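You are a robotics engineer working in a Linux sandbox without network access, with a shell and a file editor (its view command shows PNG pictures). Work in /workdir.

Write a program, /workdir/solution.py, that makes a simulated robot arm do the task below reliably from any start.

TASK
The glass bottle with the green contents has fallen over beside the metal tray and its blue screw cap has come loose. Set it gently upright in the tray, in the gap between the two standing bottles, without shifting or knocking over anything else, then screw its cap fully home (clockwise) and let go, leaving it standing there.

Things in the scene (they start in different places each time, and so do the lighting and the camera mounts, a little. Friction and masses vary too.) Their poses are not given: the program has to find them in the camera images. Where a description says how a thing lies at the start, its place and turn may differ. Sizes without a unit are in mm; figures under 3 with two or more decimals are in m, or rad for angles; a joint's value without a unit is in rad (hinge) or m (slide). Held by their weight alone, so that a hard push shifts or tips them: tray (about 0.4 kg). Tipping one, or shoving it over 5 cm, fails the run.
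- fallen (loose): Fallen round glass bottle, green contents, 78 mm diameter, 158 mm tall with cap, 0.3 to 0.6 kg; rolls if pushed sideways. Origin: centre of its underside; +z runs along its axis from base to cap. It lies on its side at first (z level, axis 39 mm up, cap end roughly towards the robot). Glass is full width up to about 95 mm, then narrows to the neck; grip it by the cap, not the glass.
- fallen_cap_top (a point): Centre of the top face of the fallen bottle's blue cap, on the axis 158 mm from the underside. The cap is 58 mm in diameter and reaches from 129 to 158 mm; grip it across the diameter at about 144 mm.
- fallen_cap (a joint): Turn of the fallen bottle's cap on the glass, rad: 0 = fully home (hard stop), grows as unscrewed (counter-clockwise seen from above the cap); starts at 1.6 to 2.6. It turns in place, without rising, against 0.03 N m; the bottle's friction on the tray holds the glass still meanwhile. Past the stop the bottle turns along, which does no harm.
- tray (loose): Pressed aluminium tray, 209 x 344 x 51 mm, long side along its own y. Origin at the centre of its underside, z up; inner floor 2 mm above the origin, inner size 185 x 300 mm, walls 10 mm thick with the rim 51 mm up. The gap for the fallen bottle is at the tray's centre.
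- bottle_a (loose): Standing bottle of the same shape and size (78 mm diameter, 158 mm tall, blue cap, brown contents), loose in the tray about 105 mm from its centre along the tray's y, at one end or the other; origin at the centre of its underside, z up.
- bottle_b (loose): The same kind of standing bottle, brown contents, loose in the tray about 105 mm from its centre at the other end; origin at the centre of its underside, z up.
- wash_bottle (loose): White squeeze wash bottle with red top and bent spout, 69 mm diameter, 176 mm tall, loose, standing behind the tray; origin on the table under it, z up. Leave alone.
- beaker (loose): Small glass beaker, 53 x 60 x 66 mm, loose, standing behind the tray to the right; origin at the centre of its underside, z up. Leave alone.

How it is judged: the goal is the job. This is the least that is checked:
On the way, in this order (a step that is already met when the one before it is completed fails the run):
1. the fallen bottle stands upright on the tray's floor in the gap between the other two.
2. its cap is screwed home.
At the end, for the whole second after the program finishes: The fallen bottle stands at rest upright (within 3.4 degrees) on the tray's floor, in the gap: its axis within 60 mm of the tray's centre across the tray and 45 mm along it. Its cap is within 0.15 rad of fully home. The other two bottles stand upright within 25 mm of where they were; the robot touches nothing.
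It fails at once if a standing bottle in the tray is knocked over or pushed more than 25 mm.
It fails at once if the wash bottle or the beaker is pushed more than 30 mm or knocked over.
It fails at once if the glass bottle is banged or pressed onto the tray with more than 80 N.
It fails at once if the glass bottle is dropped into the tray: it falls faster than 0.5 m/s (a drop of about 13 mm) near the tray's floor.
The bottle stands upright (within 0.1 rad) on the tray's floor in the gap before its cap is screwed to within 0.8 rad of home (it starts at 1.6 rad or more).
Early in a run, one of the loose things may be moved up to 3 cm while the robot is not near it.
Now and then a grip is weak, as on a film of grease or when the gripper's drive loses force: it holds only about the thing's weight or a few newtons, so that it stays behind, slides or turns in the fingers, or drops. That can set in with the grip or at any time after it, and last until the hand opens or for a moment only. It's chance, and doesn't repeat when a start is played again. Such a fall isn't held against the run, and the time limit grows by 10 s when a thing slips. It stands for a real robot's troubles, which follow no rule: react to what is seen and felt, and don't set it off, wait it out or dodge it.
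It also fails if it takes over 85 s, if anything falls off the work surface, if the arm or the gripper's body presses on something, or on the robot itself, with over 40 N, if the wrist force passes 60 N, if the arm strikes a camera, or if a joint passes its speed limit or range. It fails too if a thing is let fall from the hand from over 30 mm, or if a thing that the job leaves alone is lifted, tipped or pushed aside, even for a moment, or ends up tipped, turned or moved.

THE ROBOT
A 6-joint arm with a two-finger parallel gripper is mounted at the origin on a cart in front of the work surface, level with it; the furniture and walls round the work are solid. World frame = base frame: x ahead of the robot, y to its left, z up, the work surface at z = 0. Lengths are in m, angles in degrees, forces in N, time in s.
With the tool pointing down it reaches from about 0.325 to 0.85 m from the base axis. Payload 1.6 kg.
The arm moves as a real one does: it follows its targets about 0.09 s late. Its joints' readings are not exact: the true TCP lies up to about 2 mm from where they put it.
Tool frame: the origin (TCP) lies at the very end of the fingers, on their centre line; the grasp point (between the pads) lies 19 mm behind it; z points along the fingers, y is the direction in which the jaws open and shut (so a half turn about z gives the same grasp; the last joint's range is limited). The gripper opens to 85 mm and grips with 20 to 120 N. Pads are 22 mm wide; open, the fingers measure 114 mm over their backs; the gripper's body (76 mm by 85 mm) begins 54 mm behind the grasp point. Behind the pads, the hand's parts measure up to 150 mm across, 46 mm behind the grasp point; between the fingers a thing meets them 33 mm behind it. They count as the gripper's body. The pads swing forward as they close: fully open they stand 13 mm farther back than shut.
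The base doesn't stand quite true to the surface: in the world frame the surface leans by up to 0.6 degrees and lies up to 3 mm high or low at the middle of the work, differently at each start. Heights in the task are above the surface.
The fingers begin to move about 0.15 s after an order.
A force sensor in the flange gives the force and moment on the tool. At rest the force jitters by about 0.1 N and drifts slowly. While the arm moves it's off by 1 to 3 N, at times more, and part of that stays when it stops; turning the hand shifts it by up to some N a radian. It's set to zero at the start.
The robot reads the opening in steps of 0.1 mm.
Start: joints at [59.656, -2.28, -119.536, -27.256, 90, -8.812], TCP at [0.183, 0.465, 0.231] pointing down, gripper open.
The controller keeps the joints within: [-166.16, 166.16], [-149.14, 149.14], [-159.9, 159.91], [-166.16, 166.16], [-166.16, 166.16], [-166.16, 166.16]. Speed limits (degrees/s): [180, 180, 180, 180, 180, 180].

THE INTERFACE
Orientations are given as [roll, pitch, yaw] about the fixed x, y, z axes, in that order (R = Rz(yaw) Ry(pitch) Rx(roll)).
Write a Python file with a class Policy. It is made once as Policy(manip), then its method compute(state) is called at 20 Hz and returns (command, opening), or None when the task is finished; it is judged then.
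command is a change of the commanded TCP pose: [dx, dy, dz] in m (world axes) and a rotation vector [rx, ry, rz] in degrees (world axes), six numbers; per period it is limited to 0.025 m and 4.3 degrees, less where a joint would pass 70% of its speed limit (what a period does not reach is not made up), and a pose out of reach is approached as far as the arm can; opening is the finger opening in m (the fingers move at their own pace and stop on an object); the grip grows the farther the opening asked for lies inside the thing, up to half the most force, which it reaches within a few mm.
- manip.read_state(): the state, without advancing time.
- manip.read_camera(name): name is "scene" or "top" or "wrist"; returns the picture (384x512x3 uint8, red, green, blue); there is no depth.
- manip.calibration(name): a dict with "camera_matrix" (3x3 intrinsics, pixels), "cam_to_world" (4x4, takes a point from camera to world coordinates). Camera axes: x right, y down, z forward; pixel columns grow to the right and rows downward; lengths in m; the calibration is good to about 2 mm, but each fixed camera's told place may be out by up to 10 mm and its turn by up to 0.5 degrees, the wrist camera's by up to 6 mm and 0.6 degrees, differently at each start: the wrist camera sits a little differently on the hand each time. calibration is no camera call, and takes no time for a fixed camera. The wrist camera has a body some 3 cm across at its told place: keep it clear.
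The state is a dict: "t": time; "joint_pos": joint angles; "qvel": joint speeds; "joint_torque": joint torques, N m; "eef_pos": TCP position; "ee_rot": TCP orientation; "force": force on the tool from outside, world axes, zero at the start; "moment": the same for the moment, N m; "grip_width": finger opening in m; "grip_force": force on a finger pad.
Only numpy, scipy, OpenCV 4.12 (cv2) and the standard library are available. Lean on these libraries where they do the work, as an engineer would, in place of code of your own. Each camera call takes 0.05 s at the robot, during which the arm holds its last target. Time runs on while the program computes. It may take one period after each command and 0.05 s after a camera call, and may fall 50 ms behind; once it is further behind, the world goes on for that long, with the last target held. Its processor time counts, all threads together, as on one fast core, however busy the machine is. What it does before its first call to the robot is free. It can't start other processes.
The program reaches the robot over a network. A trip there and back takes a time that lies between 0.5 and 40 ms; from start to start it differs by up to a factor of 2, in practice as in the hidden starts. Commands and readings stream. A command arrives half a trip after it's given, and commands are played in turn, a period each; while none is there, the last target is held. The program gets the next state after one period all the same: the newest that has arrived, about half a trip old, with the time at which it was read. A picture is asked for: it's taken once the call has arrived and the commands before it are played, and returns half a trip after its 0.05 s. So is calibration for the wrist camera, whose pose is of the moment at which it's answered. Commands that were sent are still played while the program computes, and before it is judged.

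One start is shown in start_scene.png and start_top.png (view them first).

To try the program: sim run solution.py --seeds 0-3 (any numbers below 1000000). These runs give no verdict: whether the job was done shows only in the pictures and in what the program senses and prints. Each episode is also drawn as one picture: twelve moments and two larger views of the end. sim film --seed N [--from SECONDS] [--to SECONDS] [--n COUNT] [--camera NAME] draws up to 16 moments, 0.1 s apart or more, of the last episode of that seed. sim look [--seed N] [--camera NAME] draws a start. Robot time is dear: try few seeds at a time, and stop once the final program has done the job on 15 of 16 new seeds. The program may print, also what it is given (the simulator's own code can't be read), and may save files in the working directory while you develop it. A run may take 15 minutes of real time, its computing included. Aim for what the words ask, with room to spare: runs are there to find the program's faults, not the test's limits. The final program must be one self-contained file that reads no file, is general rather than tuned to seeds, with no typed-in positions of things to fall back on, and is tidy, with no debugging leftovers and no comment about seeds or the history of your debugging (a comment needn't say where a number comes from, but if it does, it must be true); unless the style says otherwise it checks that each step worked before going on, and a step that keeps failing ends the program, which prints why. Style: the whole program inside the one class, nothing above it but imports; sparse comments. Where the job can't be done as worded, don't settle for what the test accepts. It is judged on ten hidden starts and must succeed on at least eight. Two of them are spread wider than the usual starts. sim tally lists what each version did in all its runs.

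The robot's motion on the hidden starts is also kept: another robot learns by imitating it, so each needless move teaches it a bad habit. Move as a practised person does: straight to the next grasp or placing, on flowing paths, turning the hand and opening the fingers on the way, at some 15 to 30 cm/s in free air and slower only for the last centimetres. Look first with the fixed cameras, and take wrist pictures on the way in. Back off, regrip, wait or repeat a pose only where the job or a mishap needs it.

View /workdir/start_scene.png

View /workdir/start_top.png

```bash
cd /workdir; ls -la; sim --help; sim run --help; sim look --help; sim film --help; nproc; python3 -c "import sys; print(sys.version)"; pip list 2>/dev/null
```

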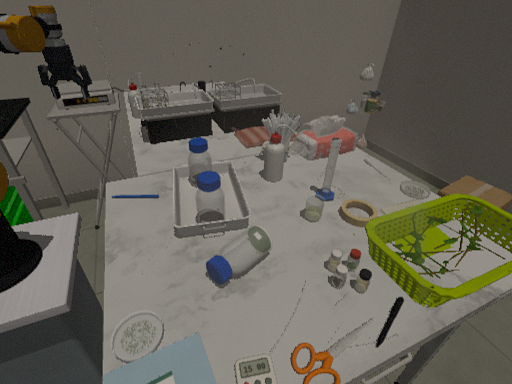

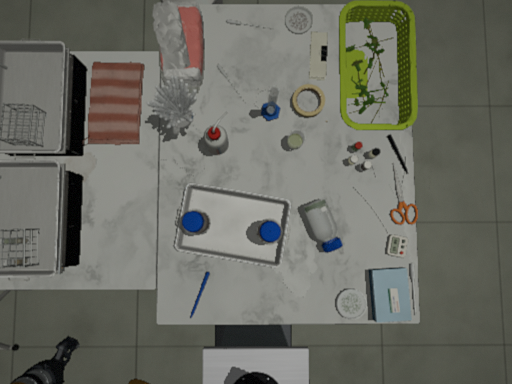

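```text
total 568
drwxr-xr-x  3 agent agent   4096 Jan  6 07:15 .
drwxr-xr-x 23 root  root    4096 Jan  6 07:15 ..
drwxr-xr-x  2 agent agent   4096 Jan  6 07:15 pics
-rw-r--r--  1 agent agent 321231 Jan  1  1970 start_scene.png
-rw-r--r--  1 agent agent 245300 Jan  1  1970 start_top.png
usage: sim [-h] {run,look,film,tally} ...

positional arguments:
  {run,look,film,tally}

options:
  -h, --help            show this help message and exit
usage: sim run [-h] [--seeds SEEDS] [--film] program

positional arguments:
  program

options:
  -h, --help     show this help message and exit
  --seeds SEEDS
  --film
usage: sim look [-h] [--seed SEED] [--camera CAMERA]

options:
  -h, --help       show this help message and exit
  --seed SEED
  --camera CAMERA
usage: sim film [-h] [--seed SEED] [--from START] [--to STOP] [--n N]
                [--camera CAMERA]

options:
  -h, --help       show this help message and exit
  --seed SEED
  --from START
  --to STOP
  --n N
  --camera CAMERA
4
3.13.15 (main, Aug  5 2026, 12:25:43) [GCC 15.3.0]
```

```bash
cd /workdir; mkdir -p d; cat > cap.py <<'E'
import numpy as np, cv2, os, pickle, glob
class Policy:
    def __init__(s, m):
        s.m=m
    def compute(s, st):
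        m=s.m
        d={'st':st}
        for c in ('top','scene','wrist'):
            d[c]=m.read_camera(c); d[c+'_cal']=m.calibration(c)
        n=len(glob.glob('d/s*.pkl'))
        pickle.dump(d,open('d/s%02d.pkl'%n,'wb'))
        np.set_printoptions(precision=4,suppress=True)
        if n<2:
            print(st)
            for c in ('top','scene','wrist'): print(c,d[c+'_cal'])
        return None
E
time sim run cap.py --seeds 0-1; ls d pics; python3 -c "import numpy,scipy,cv2;print(cv2.__version__)"
```

```text
seed 0: ran (1.58 s)
  peaks (forces smoothed over 0.04 s; joint_speed as a share of its limit): {'wrist_N': 0.01, 'joint_speed': 0.0}
  printed:
    {'t': 0.0, 'joint_pos': array([  59.6714,   -2.2793, -119.5386,  -27.123 ,   89.9685,   -8.8137]), 'qvel': array([ 0.0934, -0.0715, -0.1735, -0.0689, -0.157 , -0.0049]), 'joint_torque': array([ -0.0043, -19.906 ,  19.6551,  -4.3133,  -0.0057,   0.0091]), 'eef_pos': array([0.1832, 0.4646, 0.2308]), 'ee_rot': array([179.9898,   0.1396,  68.4851]), 'force': array([0., 0., 0.]), 'moment': array([-0.0001, -0.0013,  0.0008]), 'grip_force': 0.0, 'grip_width': 0.085422}
    top {'camera_matrix': array([[439.1153,   0.    , 250.2152],
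           [  0.    , 439.1153, 186.9429],
           [  0.    ,   0.    ,   1.    ]]), 'cam_to_world': array([[-0.0002, -0.9935,  0.1139,  0.51  ],
           [-1.    ,  0.0006,  0.0039,  0.0224],
           [-0.004 , -0.1139, -0.9935,  1.366 ],
           [ 0.    ,  0.    ,  0.    ,  1.    ]])}
    scene {'camera_matrix': array([[270.2782,   0.    , 248.3097],
           [  0.    , 270.2782, 185.039 ],
           [  0.    ,   0.    ,   1.    ]]), 'cam_to_world': array([[ 0.9022, -0.2616,  0.3429,  0.3443],
           [-0.4301, -0.4858,  0.7609, -0.6409],
           [-0.0325, -0.834 , -0.5508,  0.5232],
           [ 0.    ,  0.    ,  0.    ,  1.    ]])}
    wrist {'camera_matrix': array([[414.5715,   0.    , 250.4224],
           [  0.    , 414.5715, 191.6886],
           [  0.    ,   0.    ,   1.    ]]), 'cam_to_world': array([[ 0.9302, -0.3517, -0.1048,  0.2333],
           [-0.3669, -0.8903, -0.2695,  0.5233],
           [ 0.0015,  0.2892, -0.9573,  0.3738],
           [ 0.    ,  0.    ,  0.    ,  1.    ]])}
seed 1: ran (1.58 s)
  peaks (forces smoothed over 0.04 s; joint_speed as a share of its limit): {'wrist_N': 0.02, 'joint_speed': 0.0}
  printed:
    {'t': 0.0, 'joint_pos': array([  59.7228,   -2.2786, -119.5396,  -27.1238,   90.0824,   -8.8117]), 'qvel': array([-0.0297,  0.0308, -0.1323, -0.0501,  0.2062,  0.1847]), 'joint_torque': array([ -0.1116, -19.7247,  19.7412,  -4.317 ,   0.0176,   0.0211]), 'eef_pos': array([0.1824, 0.465 , 0.2308]), 'ee_rot': array([-179.8975,    0.123 ,   68.5345]), 'force': array([0., 0., 0.]), 'moment': array([0.0146, 0.0098, 0.0055]), 'grip_force': 0.0, 'grip_width': 0.085422}
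    top {'camera_matrix': array([[439.1153,   0.    , 250.2152],
           [  0.    , 439.1153, 186.9429],
           [  0.    ,   0.    ,   1.    ]]), 'cam_to_world': array([[-0.0191, -0.9965,  0.0817,  0.5158],
           [-0.9998,  0.0188, -0.0045,  0.0215],
           [ 0.003 , -0.0818, -0.9966,  1.3566],
           [ 0.    ,  0.    ,  0.    ,  1.    ]])}
    scene {'camera_matrix': array([[270.2782,   0.    , 248.3097],
           [  0.    , 270.2782, 185.039 ],
           [  0.    ,   0.    ,   1.    ]]), 'cam_to_world': array([[ 0.9004, -0.2498,  0.3561,  0.3664],
           [-0.4349, -0.4988,  0.7497, -0.6181],
           [-0.0096, -0.8299, -0.5578,  0.5255],
           [ 0.    ,  0.    ,  0.    ,  1.    ]])}
    wrist {'camera_matrix': array([[414.5715,   0.    , 250.4224],
           [  0.    , 414.5715, 191.6886],
           [  0.    ,   0.    ,   1.    ]]), 'cam_to_world': array([[ 0.9306, -0.3504, -0.1062,  0.2327],
           [-0.3661, -0.8909, -0.2687,  0.5235],
           [-0.0005,  0.2889, -0.9574,  0.3738],
           [ 0.    ,  0.    ,  0.    ,  1.    ]])}
2 run
d:
s00.pkl
s01.pkl

pics:
4.12.0

real	0m6.215s
user	0m0.019s
sys	0m0.011s
```

```bash
cd /workdir; sim run cap.py --seeds 2-15 >/dev/null; cat > mont.py <<'E'
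import pickle,glob,cv2,numpy as np
D=[pickle.load(open(f,'rb')) for f in sorted(glob.glob('d/s*.pkl'))]
t=[cv2.resize(d['top'][110:340,130:430,::-1],None,fx=1.6,fy=1.6,interpolation=cv2.INTER_CUBIC) for d in D[:16]]
cv2.imwrite('m_top.png',np.vstack([np.hstack(t[i:i+4]) for i in range(0,16,4)]))
t=[cv2.resize(d['scene'][100:340,80:380,::-1],None,fx=1.6,fy=1.6,interpolation=cv2.INTER_CUBIC) for d in D[:16]]
cv2.imwrite('m_scene.png',np.vstack([np.hstack(t[i:i+4]) for i in range(0,16,4)]))
cv2.imwrite('m_w.png',D[0]['wrist'][:,:,::-1])
E
python3 mont.py; ls pics
```

View /workdir/m_top.png

View /workdir/m_scene.png

View /workdir/m_w.png

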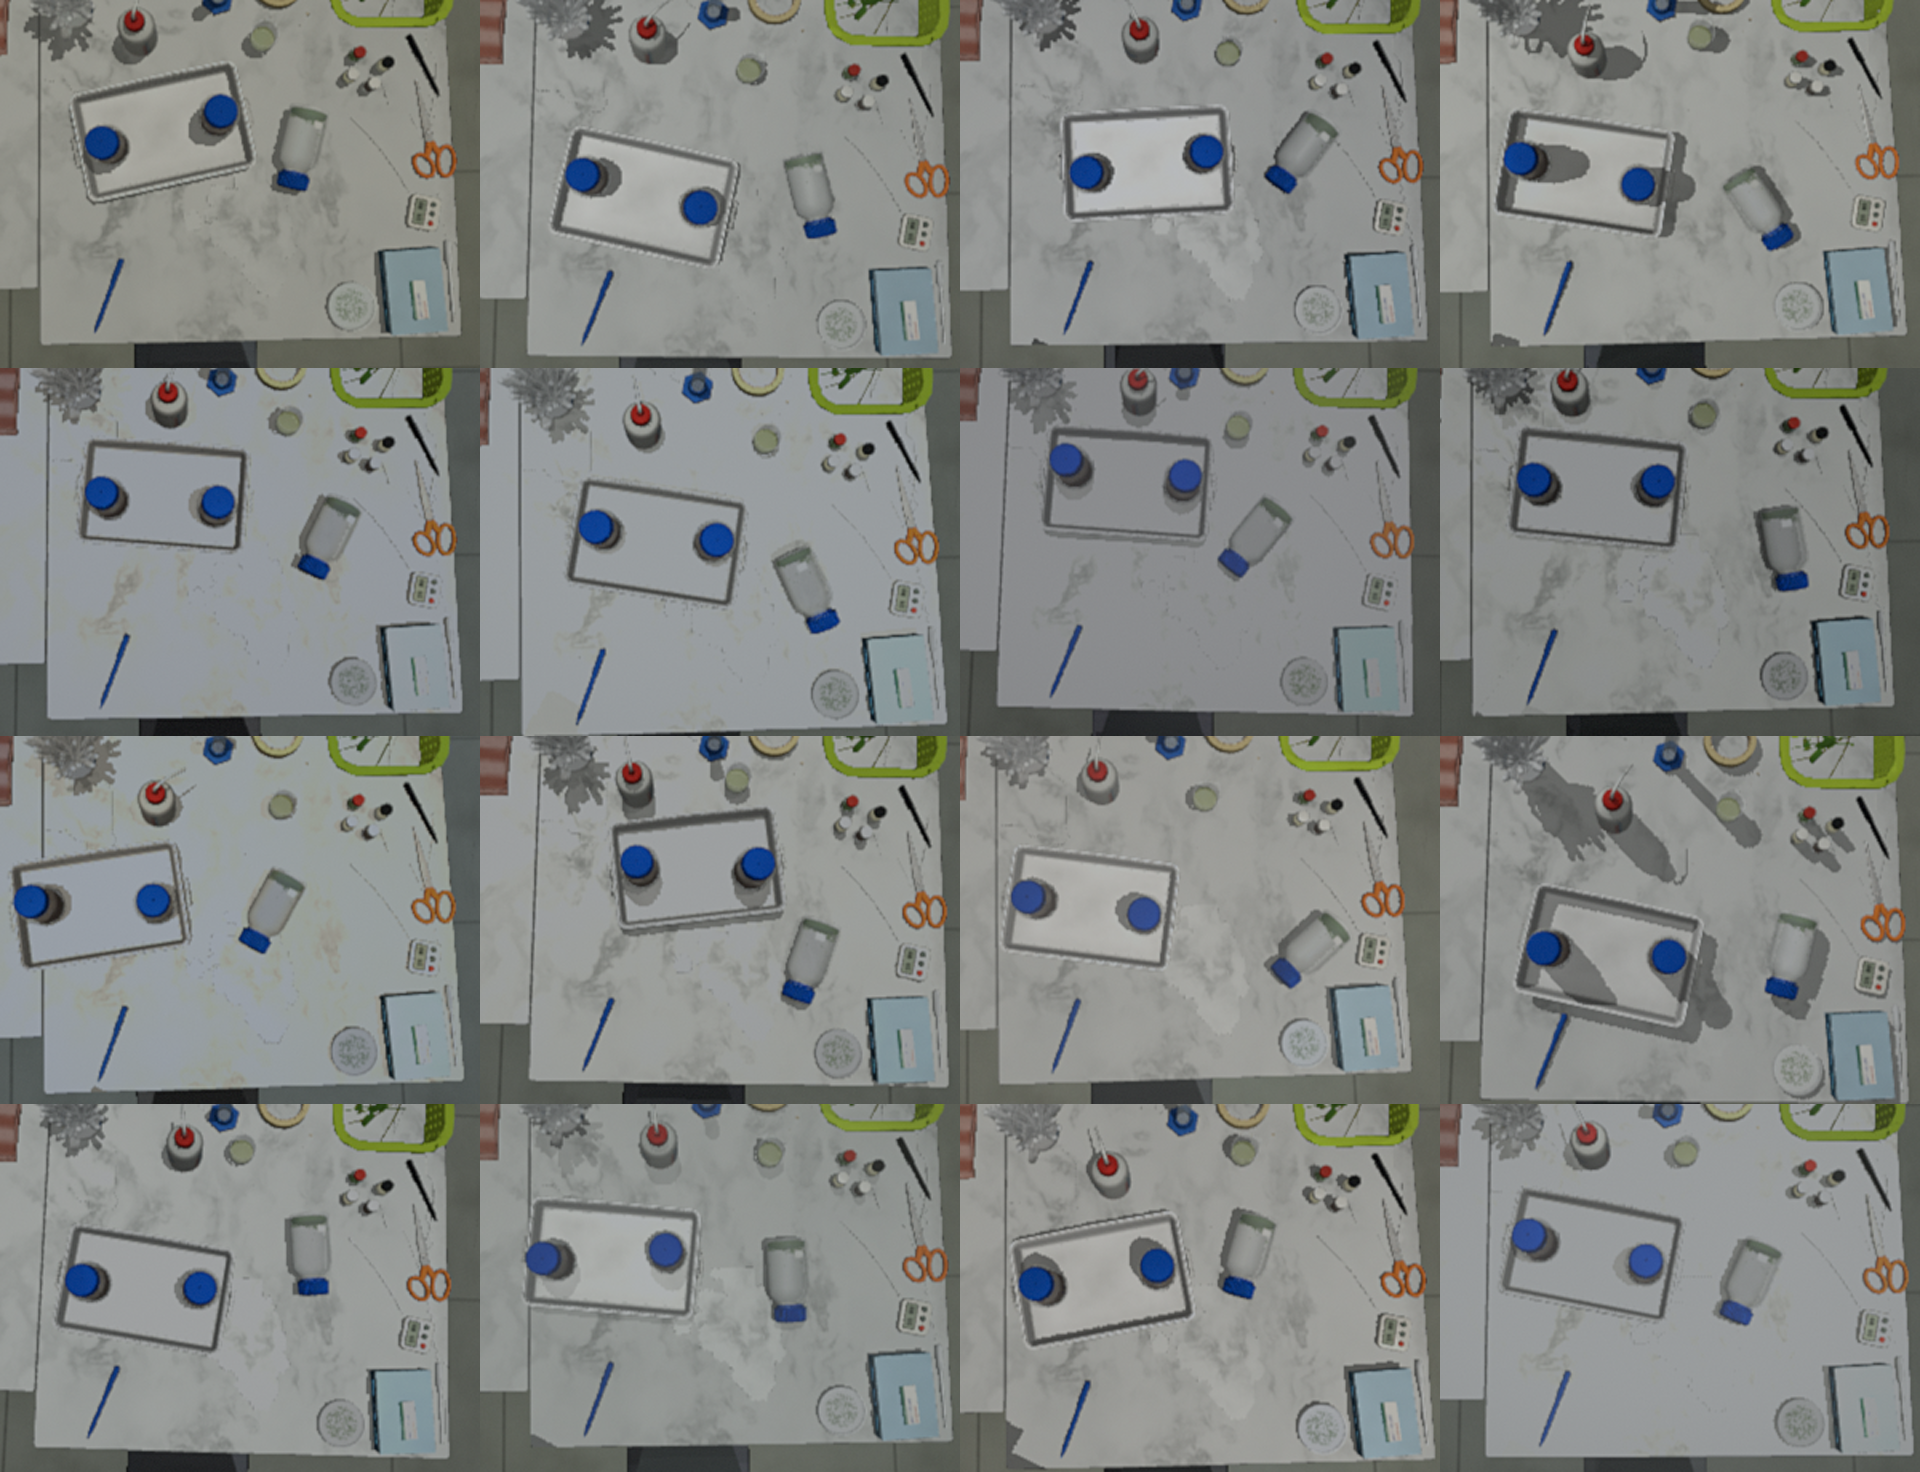

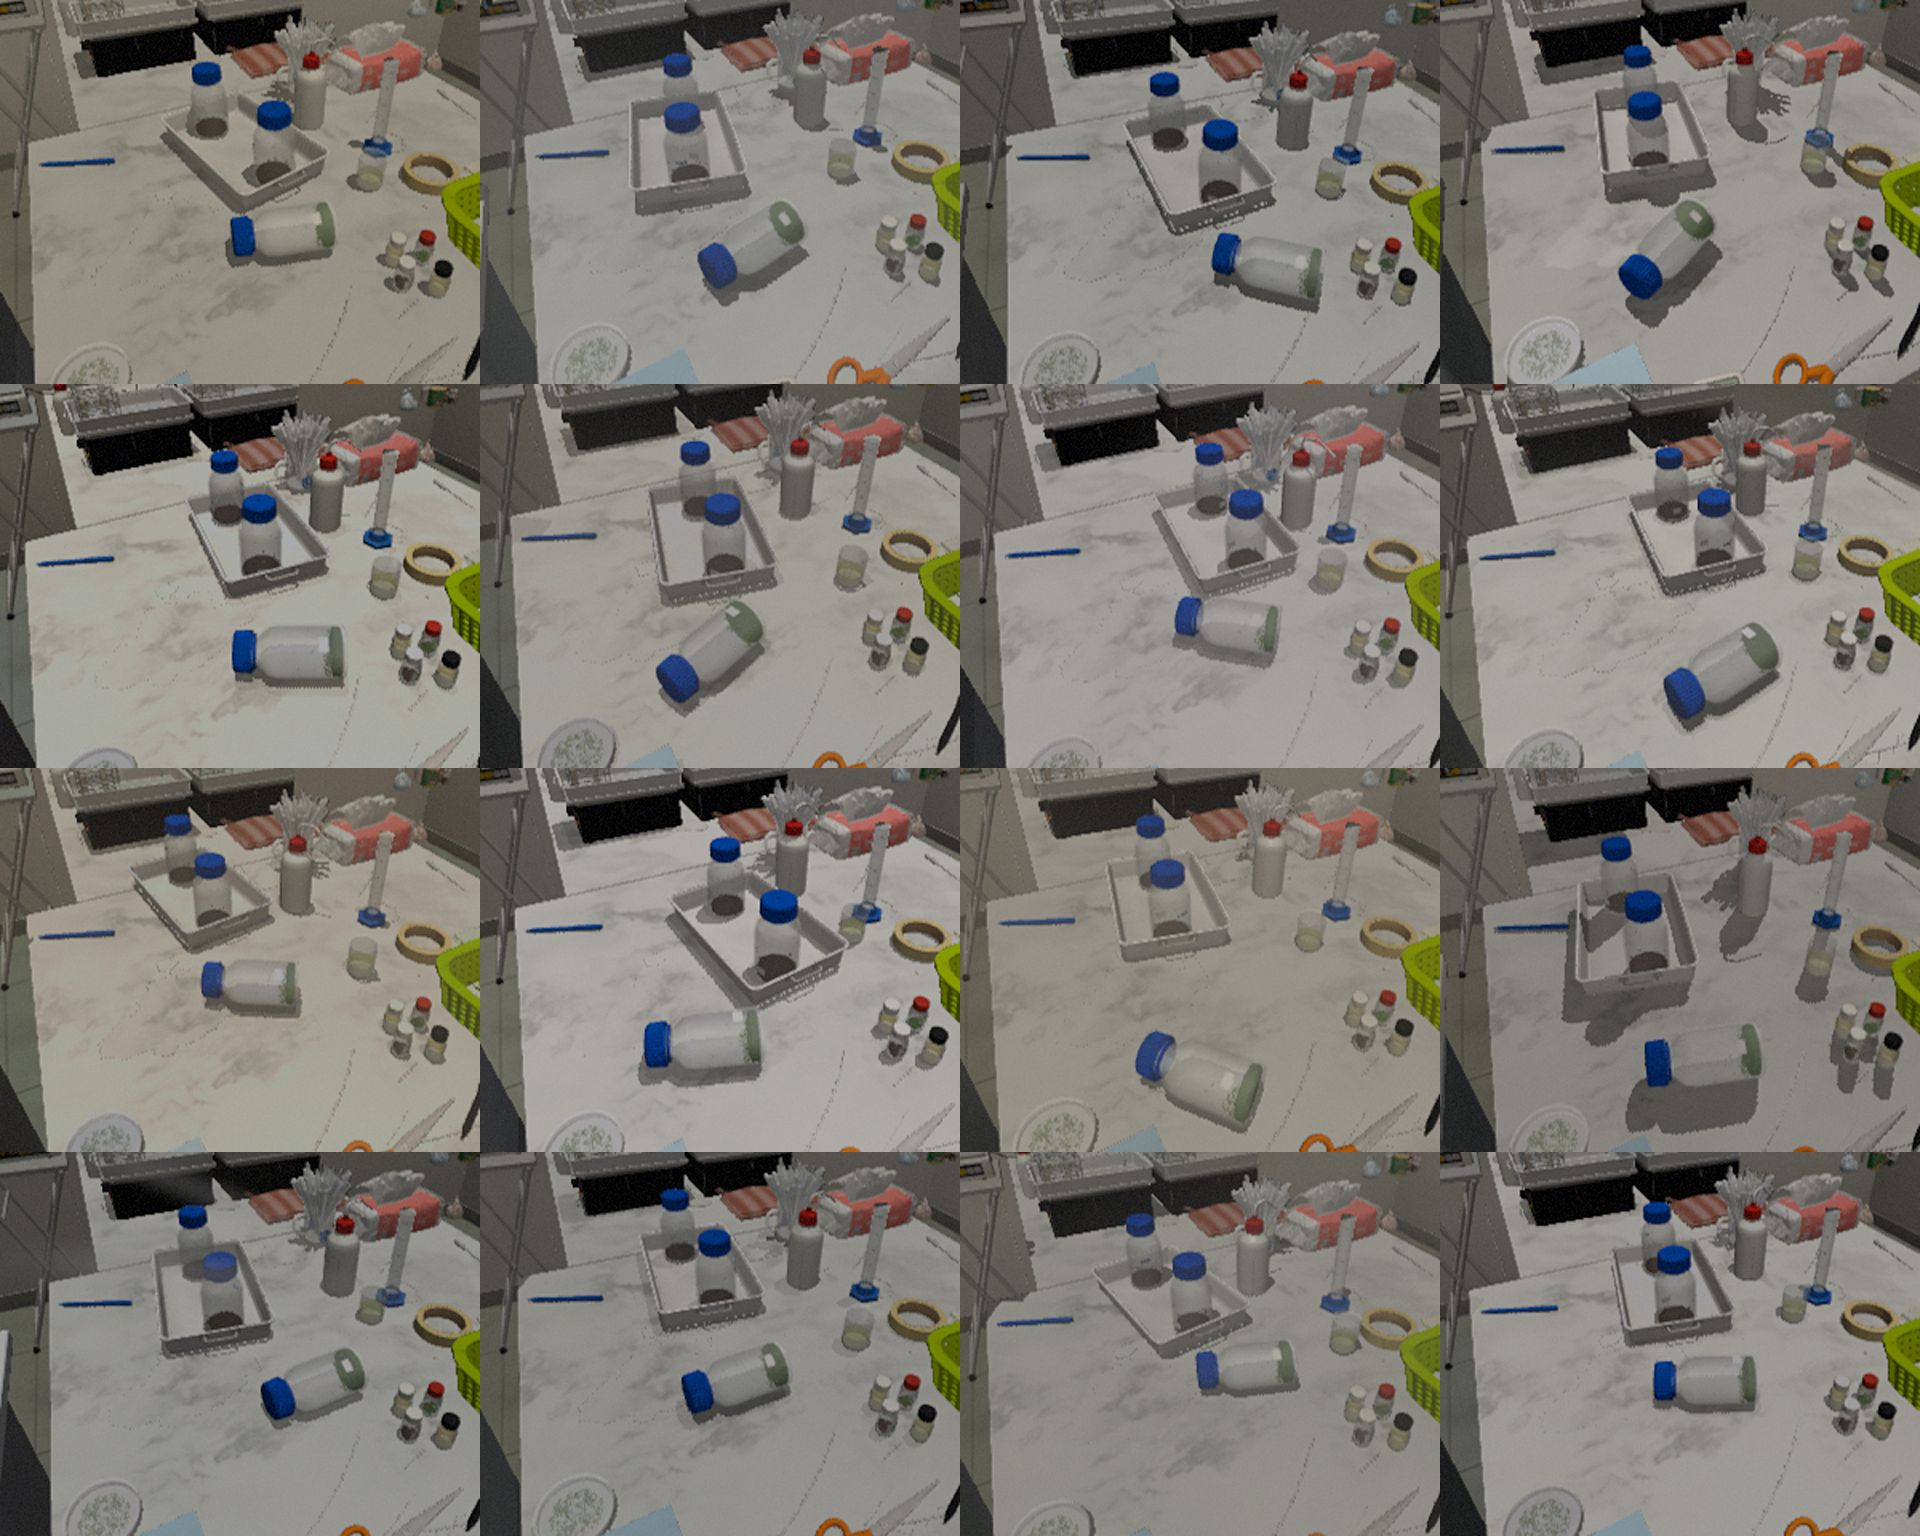

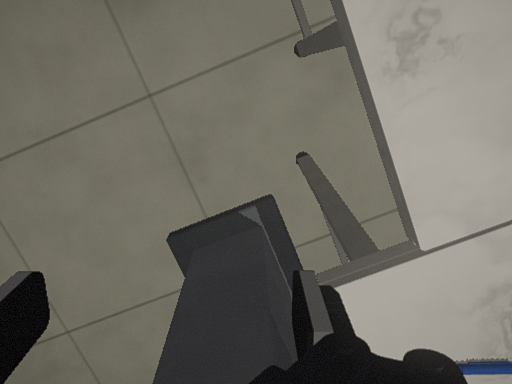

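```bash
cd /workdir; cat > e1.py <<'E'
import numpy as np, cv2, pickle
from scipy.spatial.transform import Rotation as Ro
class Policy:
    def __init__(s, m):
        s.m=m; s.g=s.run(); s.log=[]; s.pics=[]; s.o=0.085
    def compute(s, st):
        s.st=st; s.log.append(st)
        return next(s.g,None)
    def mv(s,p,R,T):
        n=int(T*20); dp=np.array(p)-s.p; rv=(R*s.R.inv()).as_rotvec(degrees=True)
        u=np.linspace(0,1,n+1); u=u*u*(3-2*u)
        for d in np.diff(u): yield np.r_[dp*d,rv*d],s.o
        s.p=np.array(p); s.R=R
        for i in range(8): yield np.zeros(6),s.o
        s.pics.append(dict(st=s.st,**{c:s.m.read_camera(c) for c in('wrist','scene','top')},cal=s.m.calibration('wrist')))
        print(np.round(s.st['eef_pos']-s.p,4),np.round(s.st['joint_pos'],1),np.round(s.st['force'],2),np.round(s.st['moment'],3))
    def run(s):
        s.p=np.array(s.st['eef_pos']); s.R=Ro.from_euler('xyz',s.st['ee_rot'],degrees=True)
        E=lambda y,p,r=0: Ro.from_euler('xyz',[180+r,-p,y],degrees=True)
        yield from s.mv([.55,.1,.3],E(30,0),2.5)
        yield from s.mv([.52,-.2,.25],E(0,0),2)
        yield from s.mv([.52,-.2,.2],E(-15,30),2)
        yield from s.mv([.50,-.19,.14],E(-12,40),2)
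        yield from s.mv([.55,-.19,.25],E(30,30),2)
        yield from s.mv([.5,-.19,.25],E(0,-45),3)
        yield from s.mv([.5,-.19,.25],E(-50,-30,10),2)
        pickle.dump((s.log,s.pics),open('d/e1.pkl','wb'))
E
sim run e1.py --seeds 0; ls pics
python3 - <<'E'
import pickle,cv2,numpy as np,glob
log,P=pickle.load(open('d/e1.pkl','rb'))
cv2.imwrite('a.png',np.vstack([np.hstack([p[c][:,:,::-1] for p in P[:4]]) for c in ('wrist','scene','top')]+[np.hstack([p['scene'][:,:,::-1] for p in P[4:]]+[P[5]['top'][:,:,::-1]])]))
D=[pickle.load(open(f,'rb')) for f in sorted(glob.glob('d/s*.pkl'))]
cv2.imwrite('b.png',np.vstack([np.hstack([d['wrist'][220:,:,::-1] for d in D[i:i+3]]) for i in range(0,15,3)]))
E
```

View /workdir/a.png

View /workdir/b.png

```text
seed 0: ran (21.6 s)
  peaks (forces smoothed over 0.04 s; joint_speed as a share of its limit): {'wrist_N': 0.85, 'joint_speed': 0.34}
  printed:
    [0.     0.0013 0.0005] [   2.5    2.9 -102.1  -15.    90.1  -27.5] [ 3.72 -2.39 -0.19] [-0.097 -0.112 -0.037]
    [0.0006 0.0014 0.0005] [ -28.8    5.2 -108.4  -23.7   90.1  -28.9] [ 5.2  -5.52 -0.06] [-0.183 -0.178 -0.078]
    [0.0003 0.0003 0.0008] [ -32.4   15.8 -136.   -90.9   98.6  -15.1] [ 5.45 -7.08  4.05] [-0.098  0.113 -0.174]
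    [0.0003 0.0005 0.0005] [ -35.1   39.  -141.9 -128.7  104.7  -18.1] [ 4.63 -6.69  5.12] [-0.059  0.202 -0.186]
    [0.0001 0.0004 0.0001] [ -37.     6.4 -121.6  -50.7  117.5  -63.8] [ 2.67 -2.62  2.97] [-0.195  0.187 -0.077]
    [0.0003 0.0006 0.0007] [-22.5  30.5 -61.9  40.2  74.4 -16.4] [ 3.41 -5.56 -4.36] [-0.178 -0.663  0.071]
    [0.0007 0.0014 0.0005] [-35.9  14.9 -86.3  15.7 106.7  12.7] [ 3.74 -9.55 -2.87] [-0.662 -0.214 -0.09 ]
seed 0 drawn, picture: /workdir/pics/film_17_0.png
1 run
film_17_0.png
```

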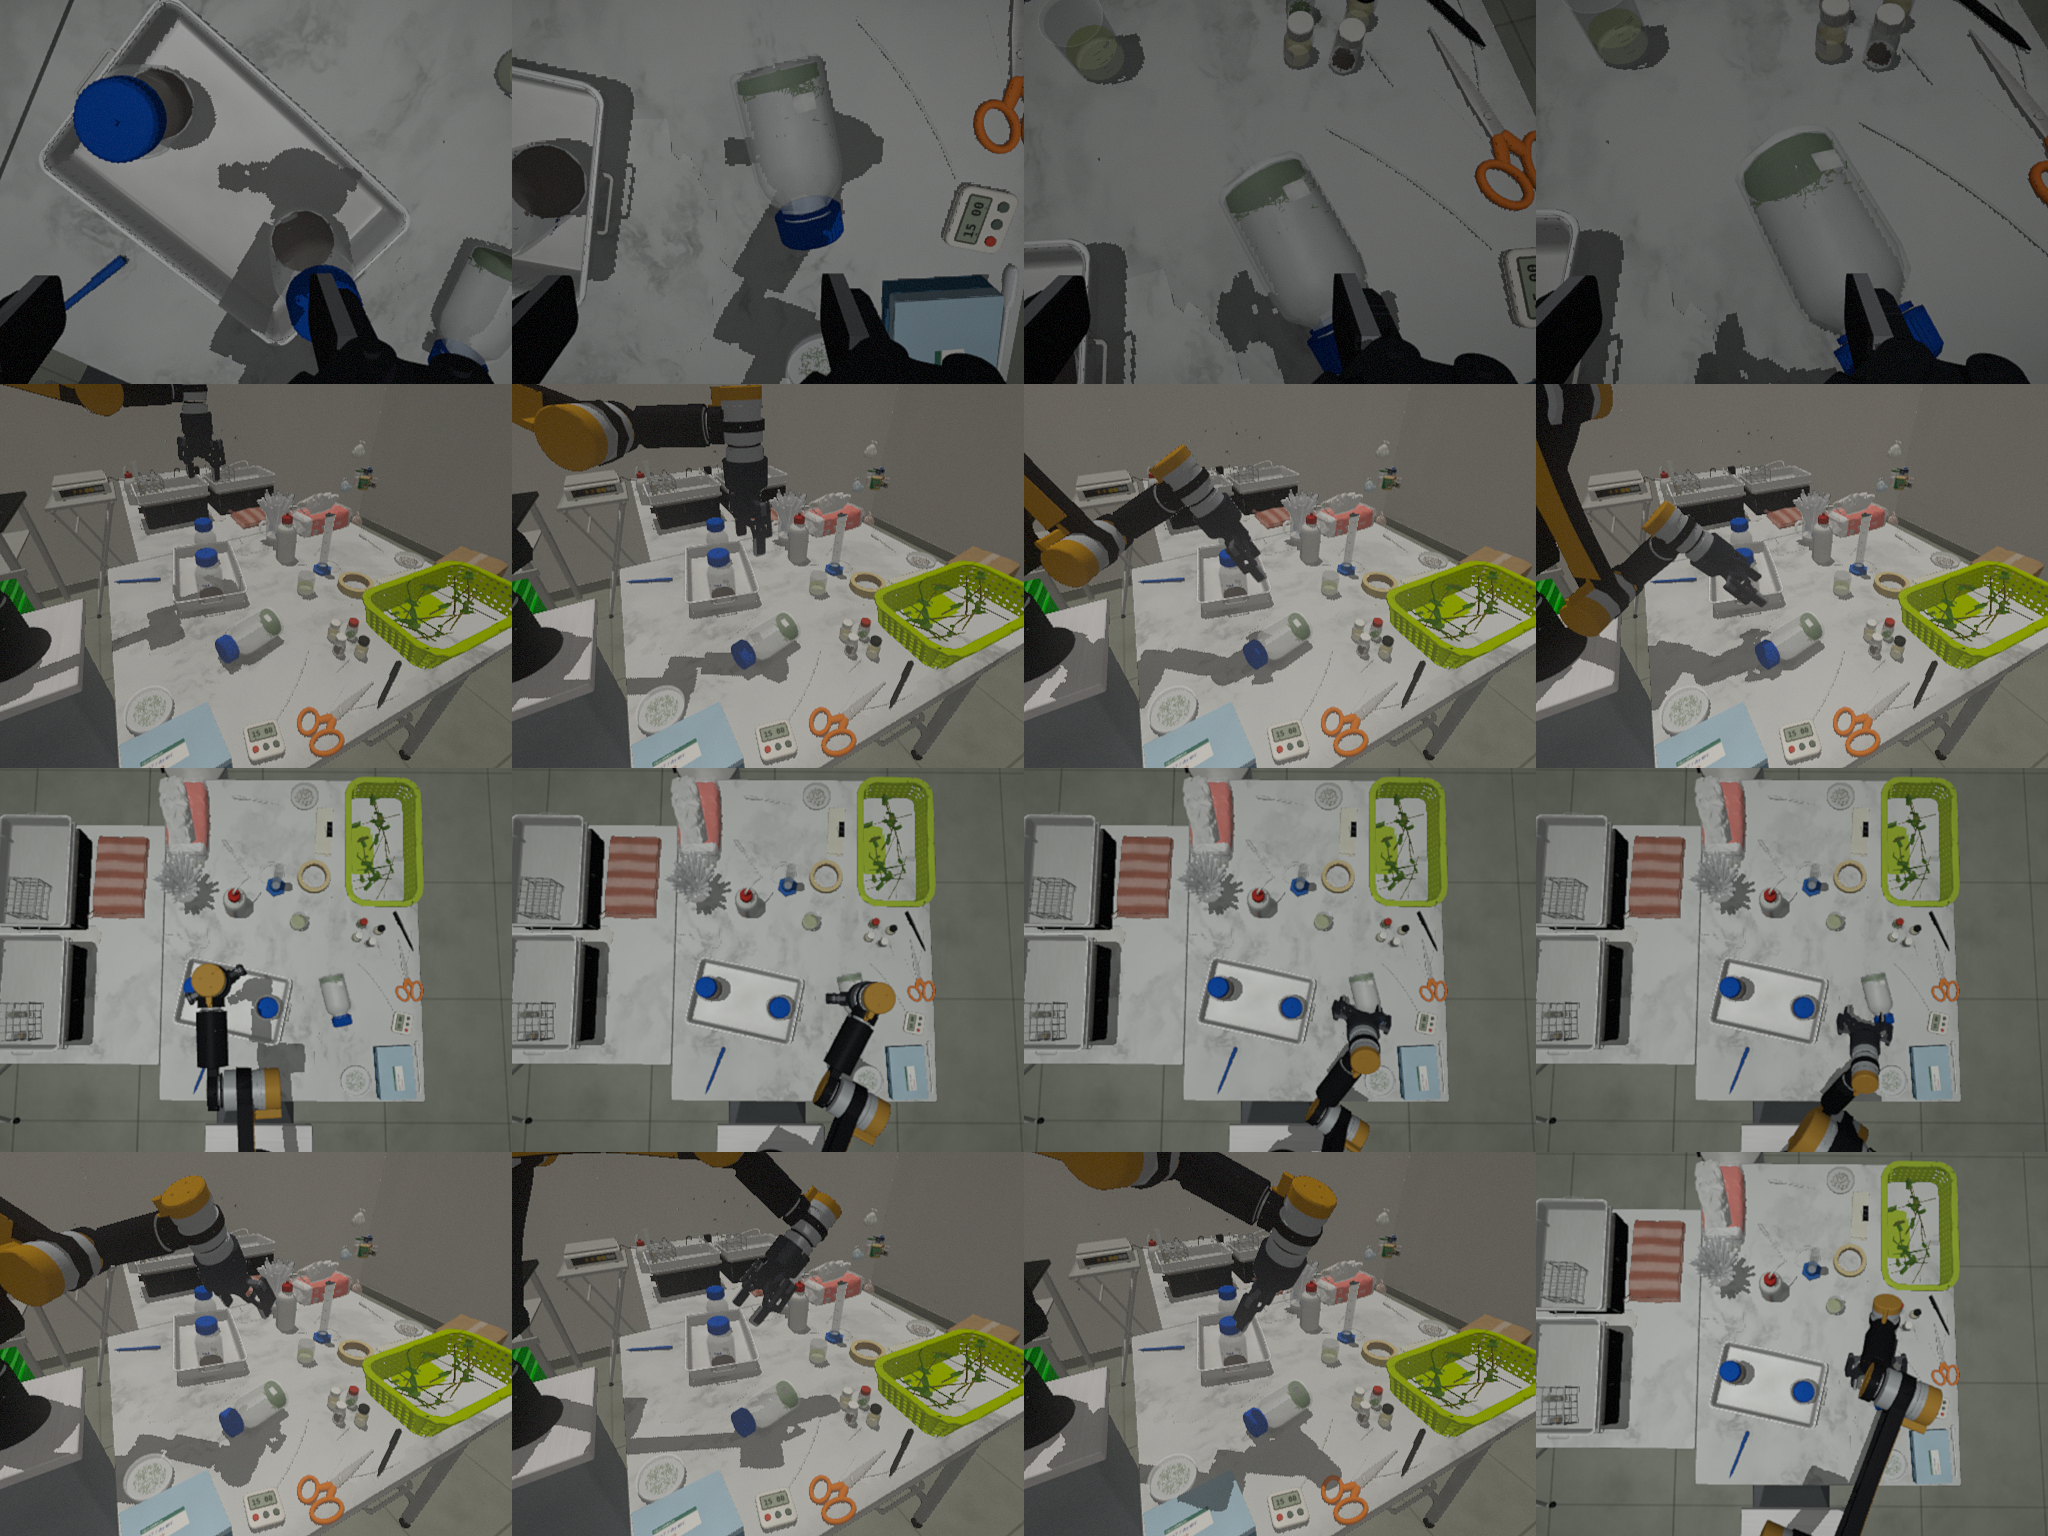

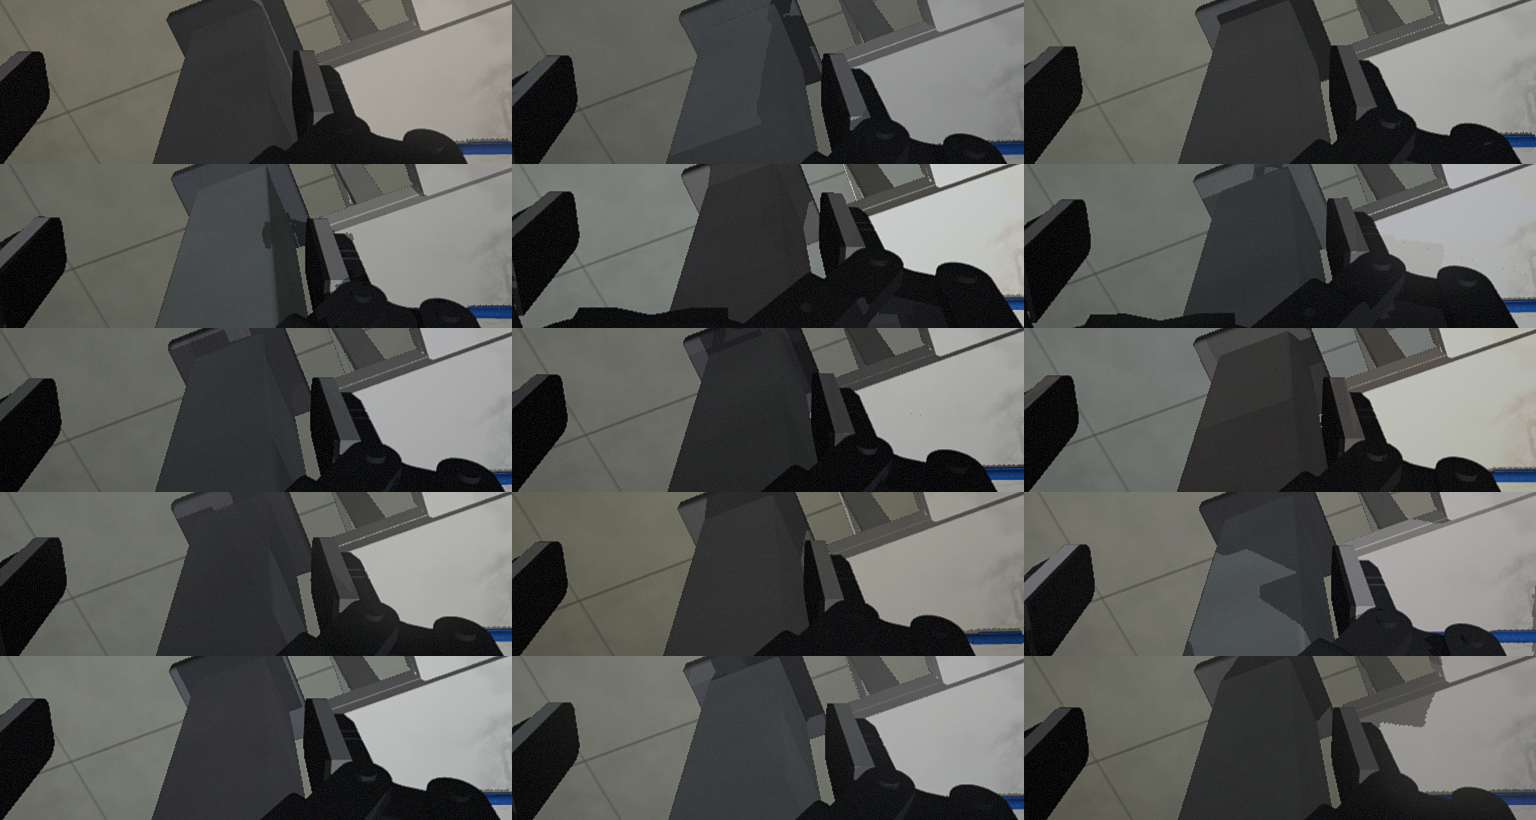

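```bash
cd /workdir; cat > kin.py <<'E'
import pickle,numpy as np
from scipy.spatial.transform import Rotation as Ro
from scipy.optimize import least_squares
np.set_printoptions(precision=4,suppress=True,linewidth=150)
log,P=pickle.load(open('d/e1.pkl','rb'))
Q=np.radians([s['joint_pos'] for s in log]);X=np.array([s['eef_pos'] for s in log]);RR=Ro.from_euler('xyz',[s['ee_rot'] for s in log],degrees=True)
def fk(q,p,sg):
    d1,a2,a3,d4,d5,d6,e=p
    R1=Ro.from_euler('z',q[:,0]); 
    R2=R1*Ro.from_euler('y',q[:,1]); R3=R2*Ro.from_euler('y',-q[:,2]); R4=R3*Ro.from_euler('y',q[:,3])
    R5=R4*Ro.from_euler('z',sg*(q[:,4]-np.pi/2)); R6=R5*Ro.from_euler('x',q[:,5])
    z=np.array([0,0,1.])
    x=d1*z+R2.apply(a2*z)+R3.apply(a3*z)+R1.apply([e,d4,0])+R4.apply(d5*z)+R5.apply([d6,0,0])
    return x,R6
for sg in(1,-1):
    r=least_squares(lambda p:(fk(Q,p,sg)[0]-X).ravel(),[.1,.4,.4,.07,.2,.3,0])
    print(sg,r.x,np.abs(r.fun).max()); D=(fk(Q,r.x,sg)[1].inv()*RR); print(D.mean().as_matrix(),np.degrees((D*D.mean().inv()).magnitude().max()))
for p in P:
    T=np.eye(4);T[:3,:3]=Ro.from_euler('xyz',p['st']['ee_rot'],degrees=True).as_matrix();T[:3,3]=p['st']['eef_pos']
    print((np.linalg.inv(T)@p['cal']['cam_to_world'])[:3].ravel())
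for s in log[:70:3]: print(s['t'],s['eef_pos'],s['force'],s['moment'])
E
python3 kin.py
```

View /workdir/pics/film_17_0.png

```text
1 [ 0.2438  0.3672  0.3435  0.0766  0.2033  0.2221 -0.    ] 9.358935848524652e-11
[[ 0. -0.  1.]
 [ 0. -1. -0.]
 [ 1.  0. -0.]] 6.637009451820984e-14
-1 [ 0.165   0.0358  0.0079  0.0937 -0.055  -0.0478  0.5714] 0.07404864516131471
[[-0.1091  0.1393  0.9842]
 [-0.0077 -0.9902  0.1393]
 [ 0.994   0.0077  0.1091]] 46.05471718146598
[ 0.0003 -0.9584 -0.2854  0.0729  1.      0.0008 -0.0016  0.0246  0.0017 -0.2854  0.9584 -0.1432]
[-0.0013 -0.9584 -0.2853  0.0725  1.     -0.0007 -0.002   0.0255  0.0017 -0.2853  0.9584 -0.1432]
[-0.0003 -0.9579 -0.2872  0.0725  1.     -0.0005  0.0008  0.0251 -0.0009 -0.2872  0.9579 -0.143 ]
[-0.0002 -0.958  -0.2869  0.0726  1.     -0.0005  0.0012  0.0251 -0.0013 -0.2869  0.958  -0.1432]
[ 0.0003 -0.958  -0.2867  0.0729  1.     -0.0002  0.0016  0.0251 -0.0016 -0.2867  0.958  -0.1434]
[-0.0001 -0.9579 -0.2872  0.0727  1.     -0.0005  0.0014  0.0252 -0.0015 -0.2872  0.9579 -0.1431]
[-0.0003 -0.958  -0.2868  0.0726  1.     -0.0006  0.0011  0.0252 -0.0012 -0.2868  0.958  -0.1432]
0.0 [0.1832 0.4646 0.2308] [0. 0. 0.] [-0.0001 -0.0013  0.0008]
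0.1333 [0.1833 0.4646 0.2312] [-0.2246 -0.2703 -0.2717] [-0.0302 -0.0021  0.0104]
0.2833 [0.189  0.4605 0.2339] [-0.3875 -0.579  -0.2092] [ 0.0022  0.0365 -0.0101]
0.4333 [0.2015 0.4477 0.2355] [-0.7281  0.1868  0.0247] [ 0.0175  0.0295 -0.0026]
0.5833 [0.2197 0.4296 0.2387] [-1.7607  0.7879 -1.041 ] [ 0.0332  0.0301 -0.0147]
0.7333 [0.2427 0.4069 0.2431] [-0.5006  0.0488 -0.513 ] [ 0.0257  0.0002 -0.0092]
0.8833 [0.2695 0.3803 0.2482] [-0.3761 -0.4092 -0.6496] [-0.0062 -0.0047  0.0102]
1.0333 [0.299  0.3506 0.2533] [1.1145 0.8921 0.9631] [ 0.0138 -0.0392 -0.0082]
1.1833 [0.3299 0.3186 0.2579] [ 1.6609 -0.3738 -0.2683] [ 0.0084 -0.0513 -0.0113]
1.3333 [0.3626 0.2861 0.2649] [ 0.5006 -0.0222 -0.3739] [-0.0152 -0.0464 -0.0107]
1.4833 [0.3954 0.2534 0.2715] [ 2.2782 -0.3178  0.2478] [-0.0306 -0.0546 -0.0109]
1.6333 [0.4274 0.2216 0.2776] [ 2.6393 -1.1233  0.9226] [-0.0495 -0.0802  0.0034]
1.7833 [0.4576 0.1912 0.2833] [ 1.0178 -0.533  -0.3425] [-0.0271 -0.087  -0.0108]
1.9333 [0.4854 0.1624 0.2885] [ 4.0215 -1.1487  0.3732] [-0.0436 -0.0947 -0.0206]
2.0833 [0.509  0.1386 0.293 ] [ 3.1573 -1.863  -0.1259] [-0.0753 -0.1257 -0.0401]
2.2333 [0.5281 0.1196 0.2967] [ 3.2286 -1.4894 -0.0309] [-0.0614 -0.1226 -0.0324]
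2.3833 [0.542  0.1071 0.2992] [ 3.3002 -2.1809 -0.7666] [-0.0808 -0.1202 -0.0402]
2.5333 [0.549  0.1009 0.3003] [ 2.8533 -2.3207  0.2704] [-0.0938 -0.1234 -0.0382]
2.6833 [0.5501 0.1003 0.3005] [ 3.7177 -2.0611 -0.3193] [-0.0726 -0.1265 -0.0397]
2.8333 [0.5501 0.101  0.3005] [ 3.8184 -2.0505 -0.1243] [-0.0894 -0.1261 -0.0477]
3.2667 [0.55   0.1024 0.3005] [ 4.2632 -1.8661 -0.0385] [-0.0799 -0.1417 -0.0359]
3.4167 [0.5503 0.098  0.2999] [ 3.4138 -1.5424 -0.013 ] [-0.0599 -0.1351 -0.0352]
3.5667 [0.5489 0.0845 0.2974] [ 3.9252 -2.4668  0.0087] [-0.0458 -0.12   -0.0447]
3.7167 [0.5468 0.0641 0.2943] [ 3.8215 -2.0314 -0.4662] [-0.0603 -0.1517 -0.0199]
```

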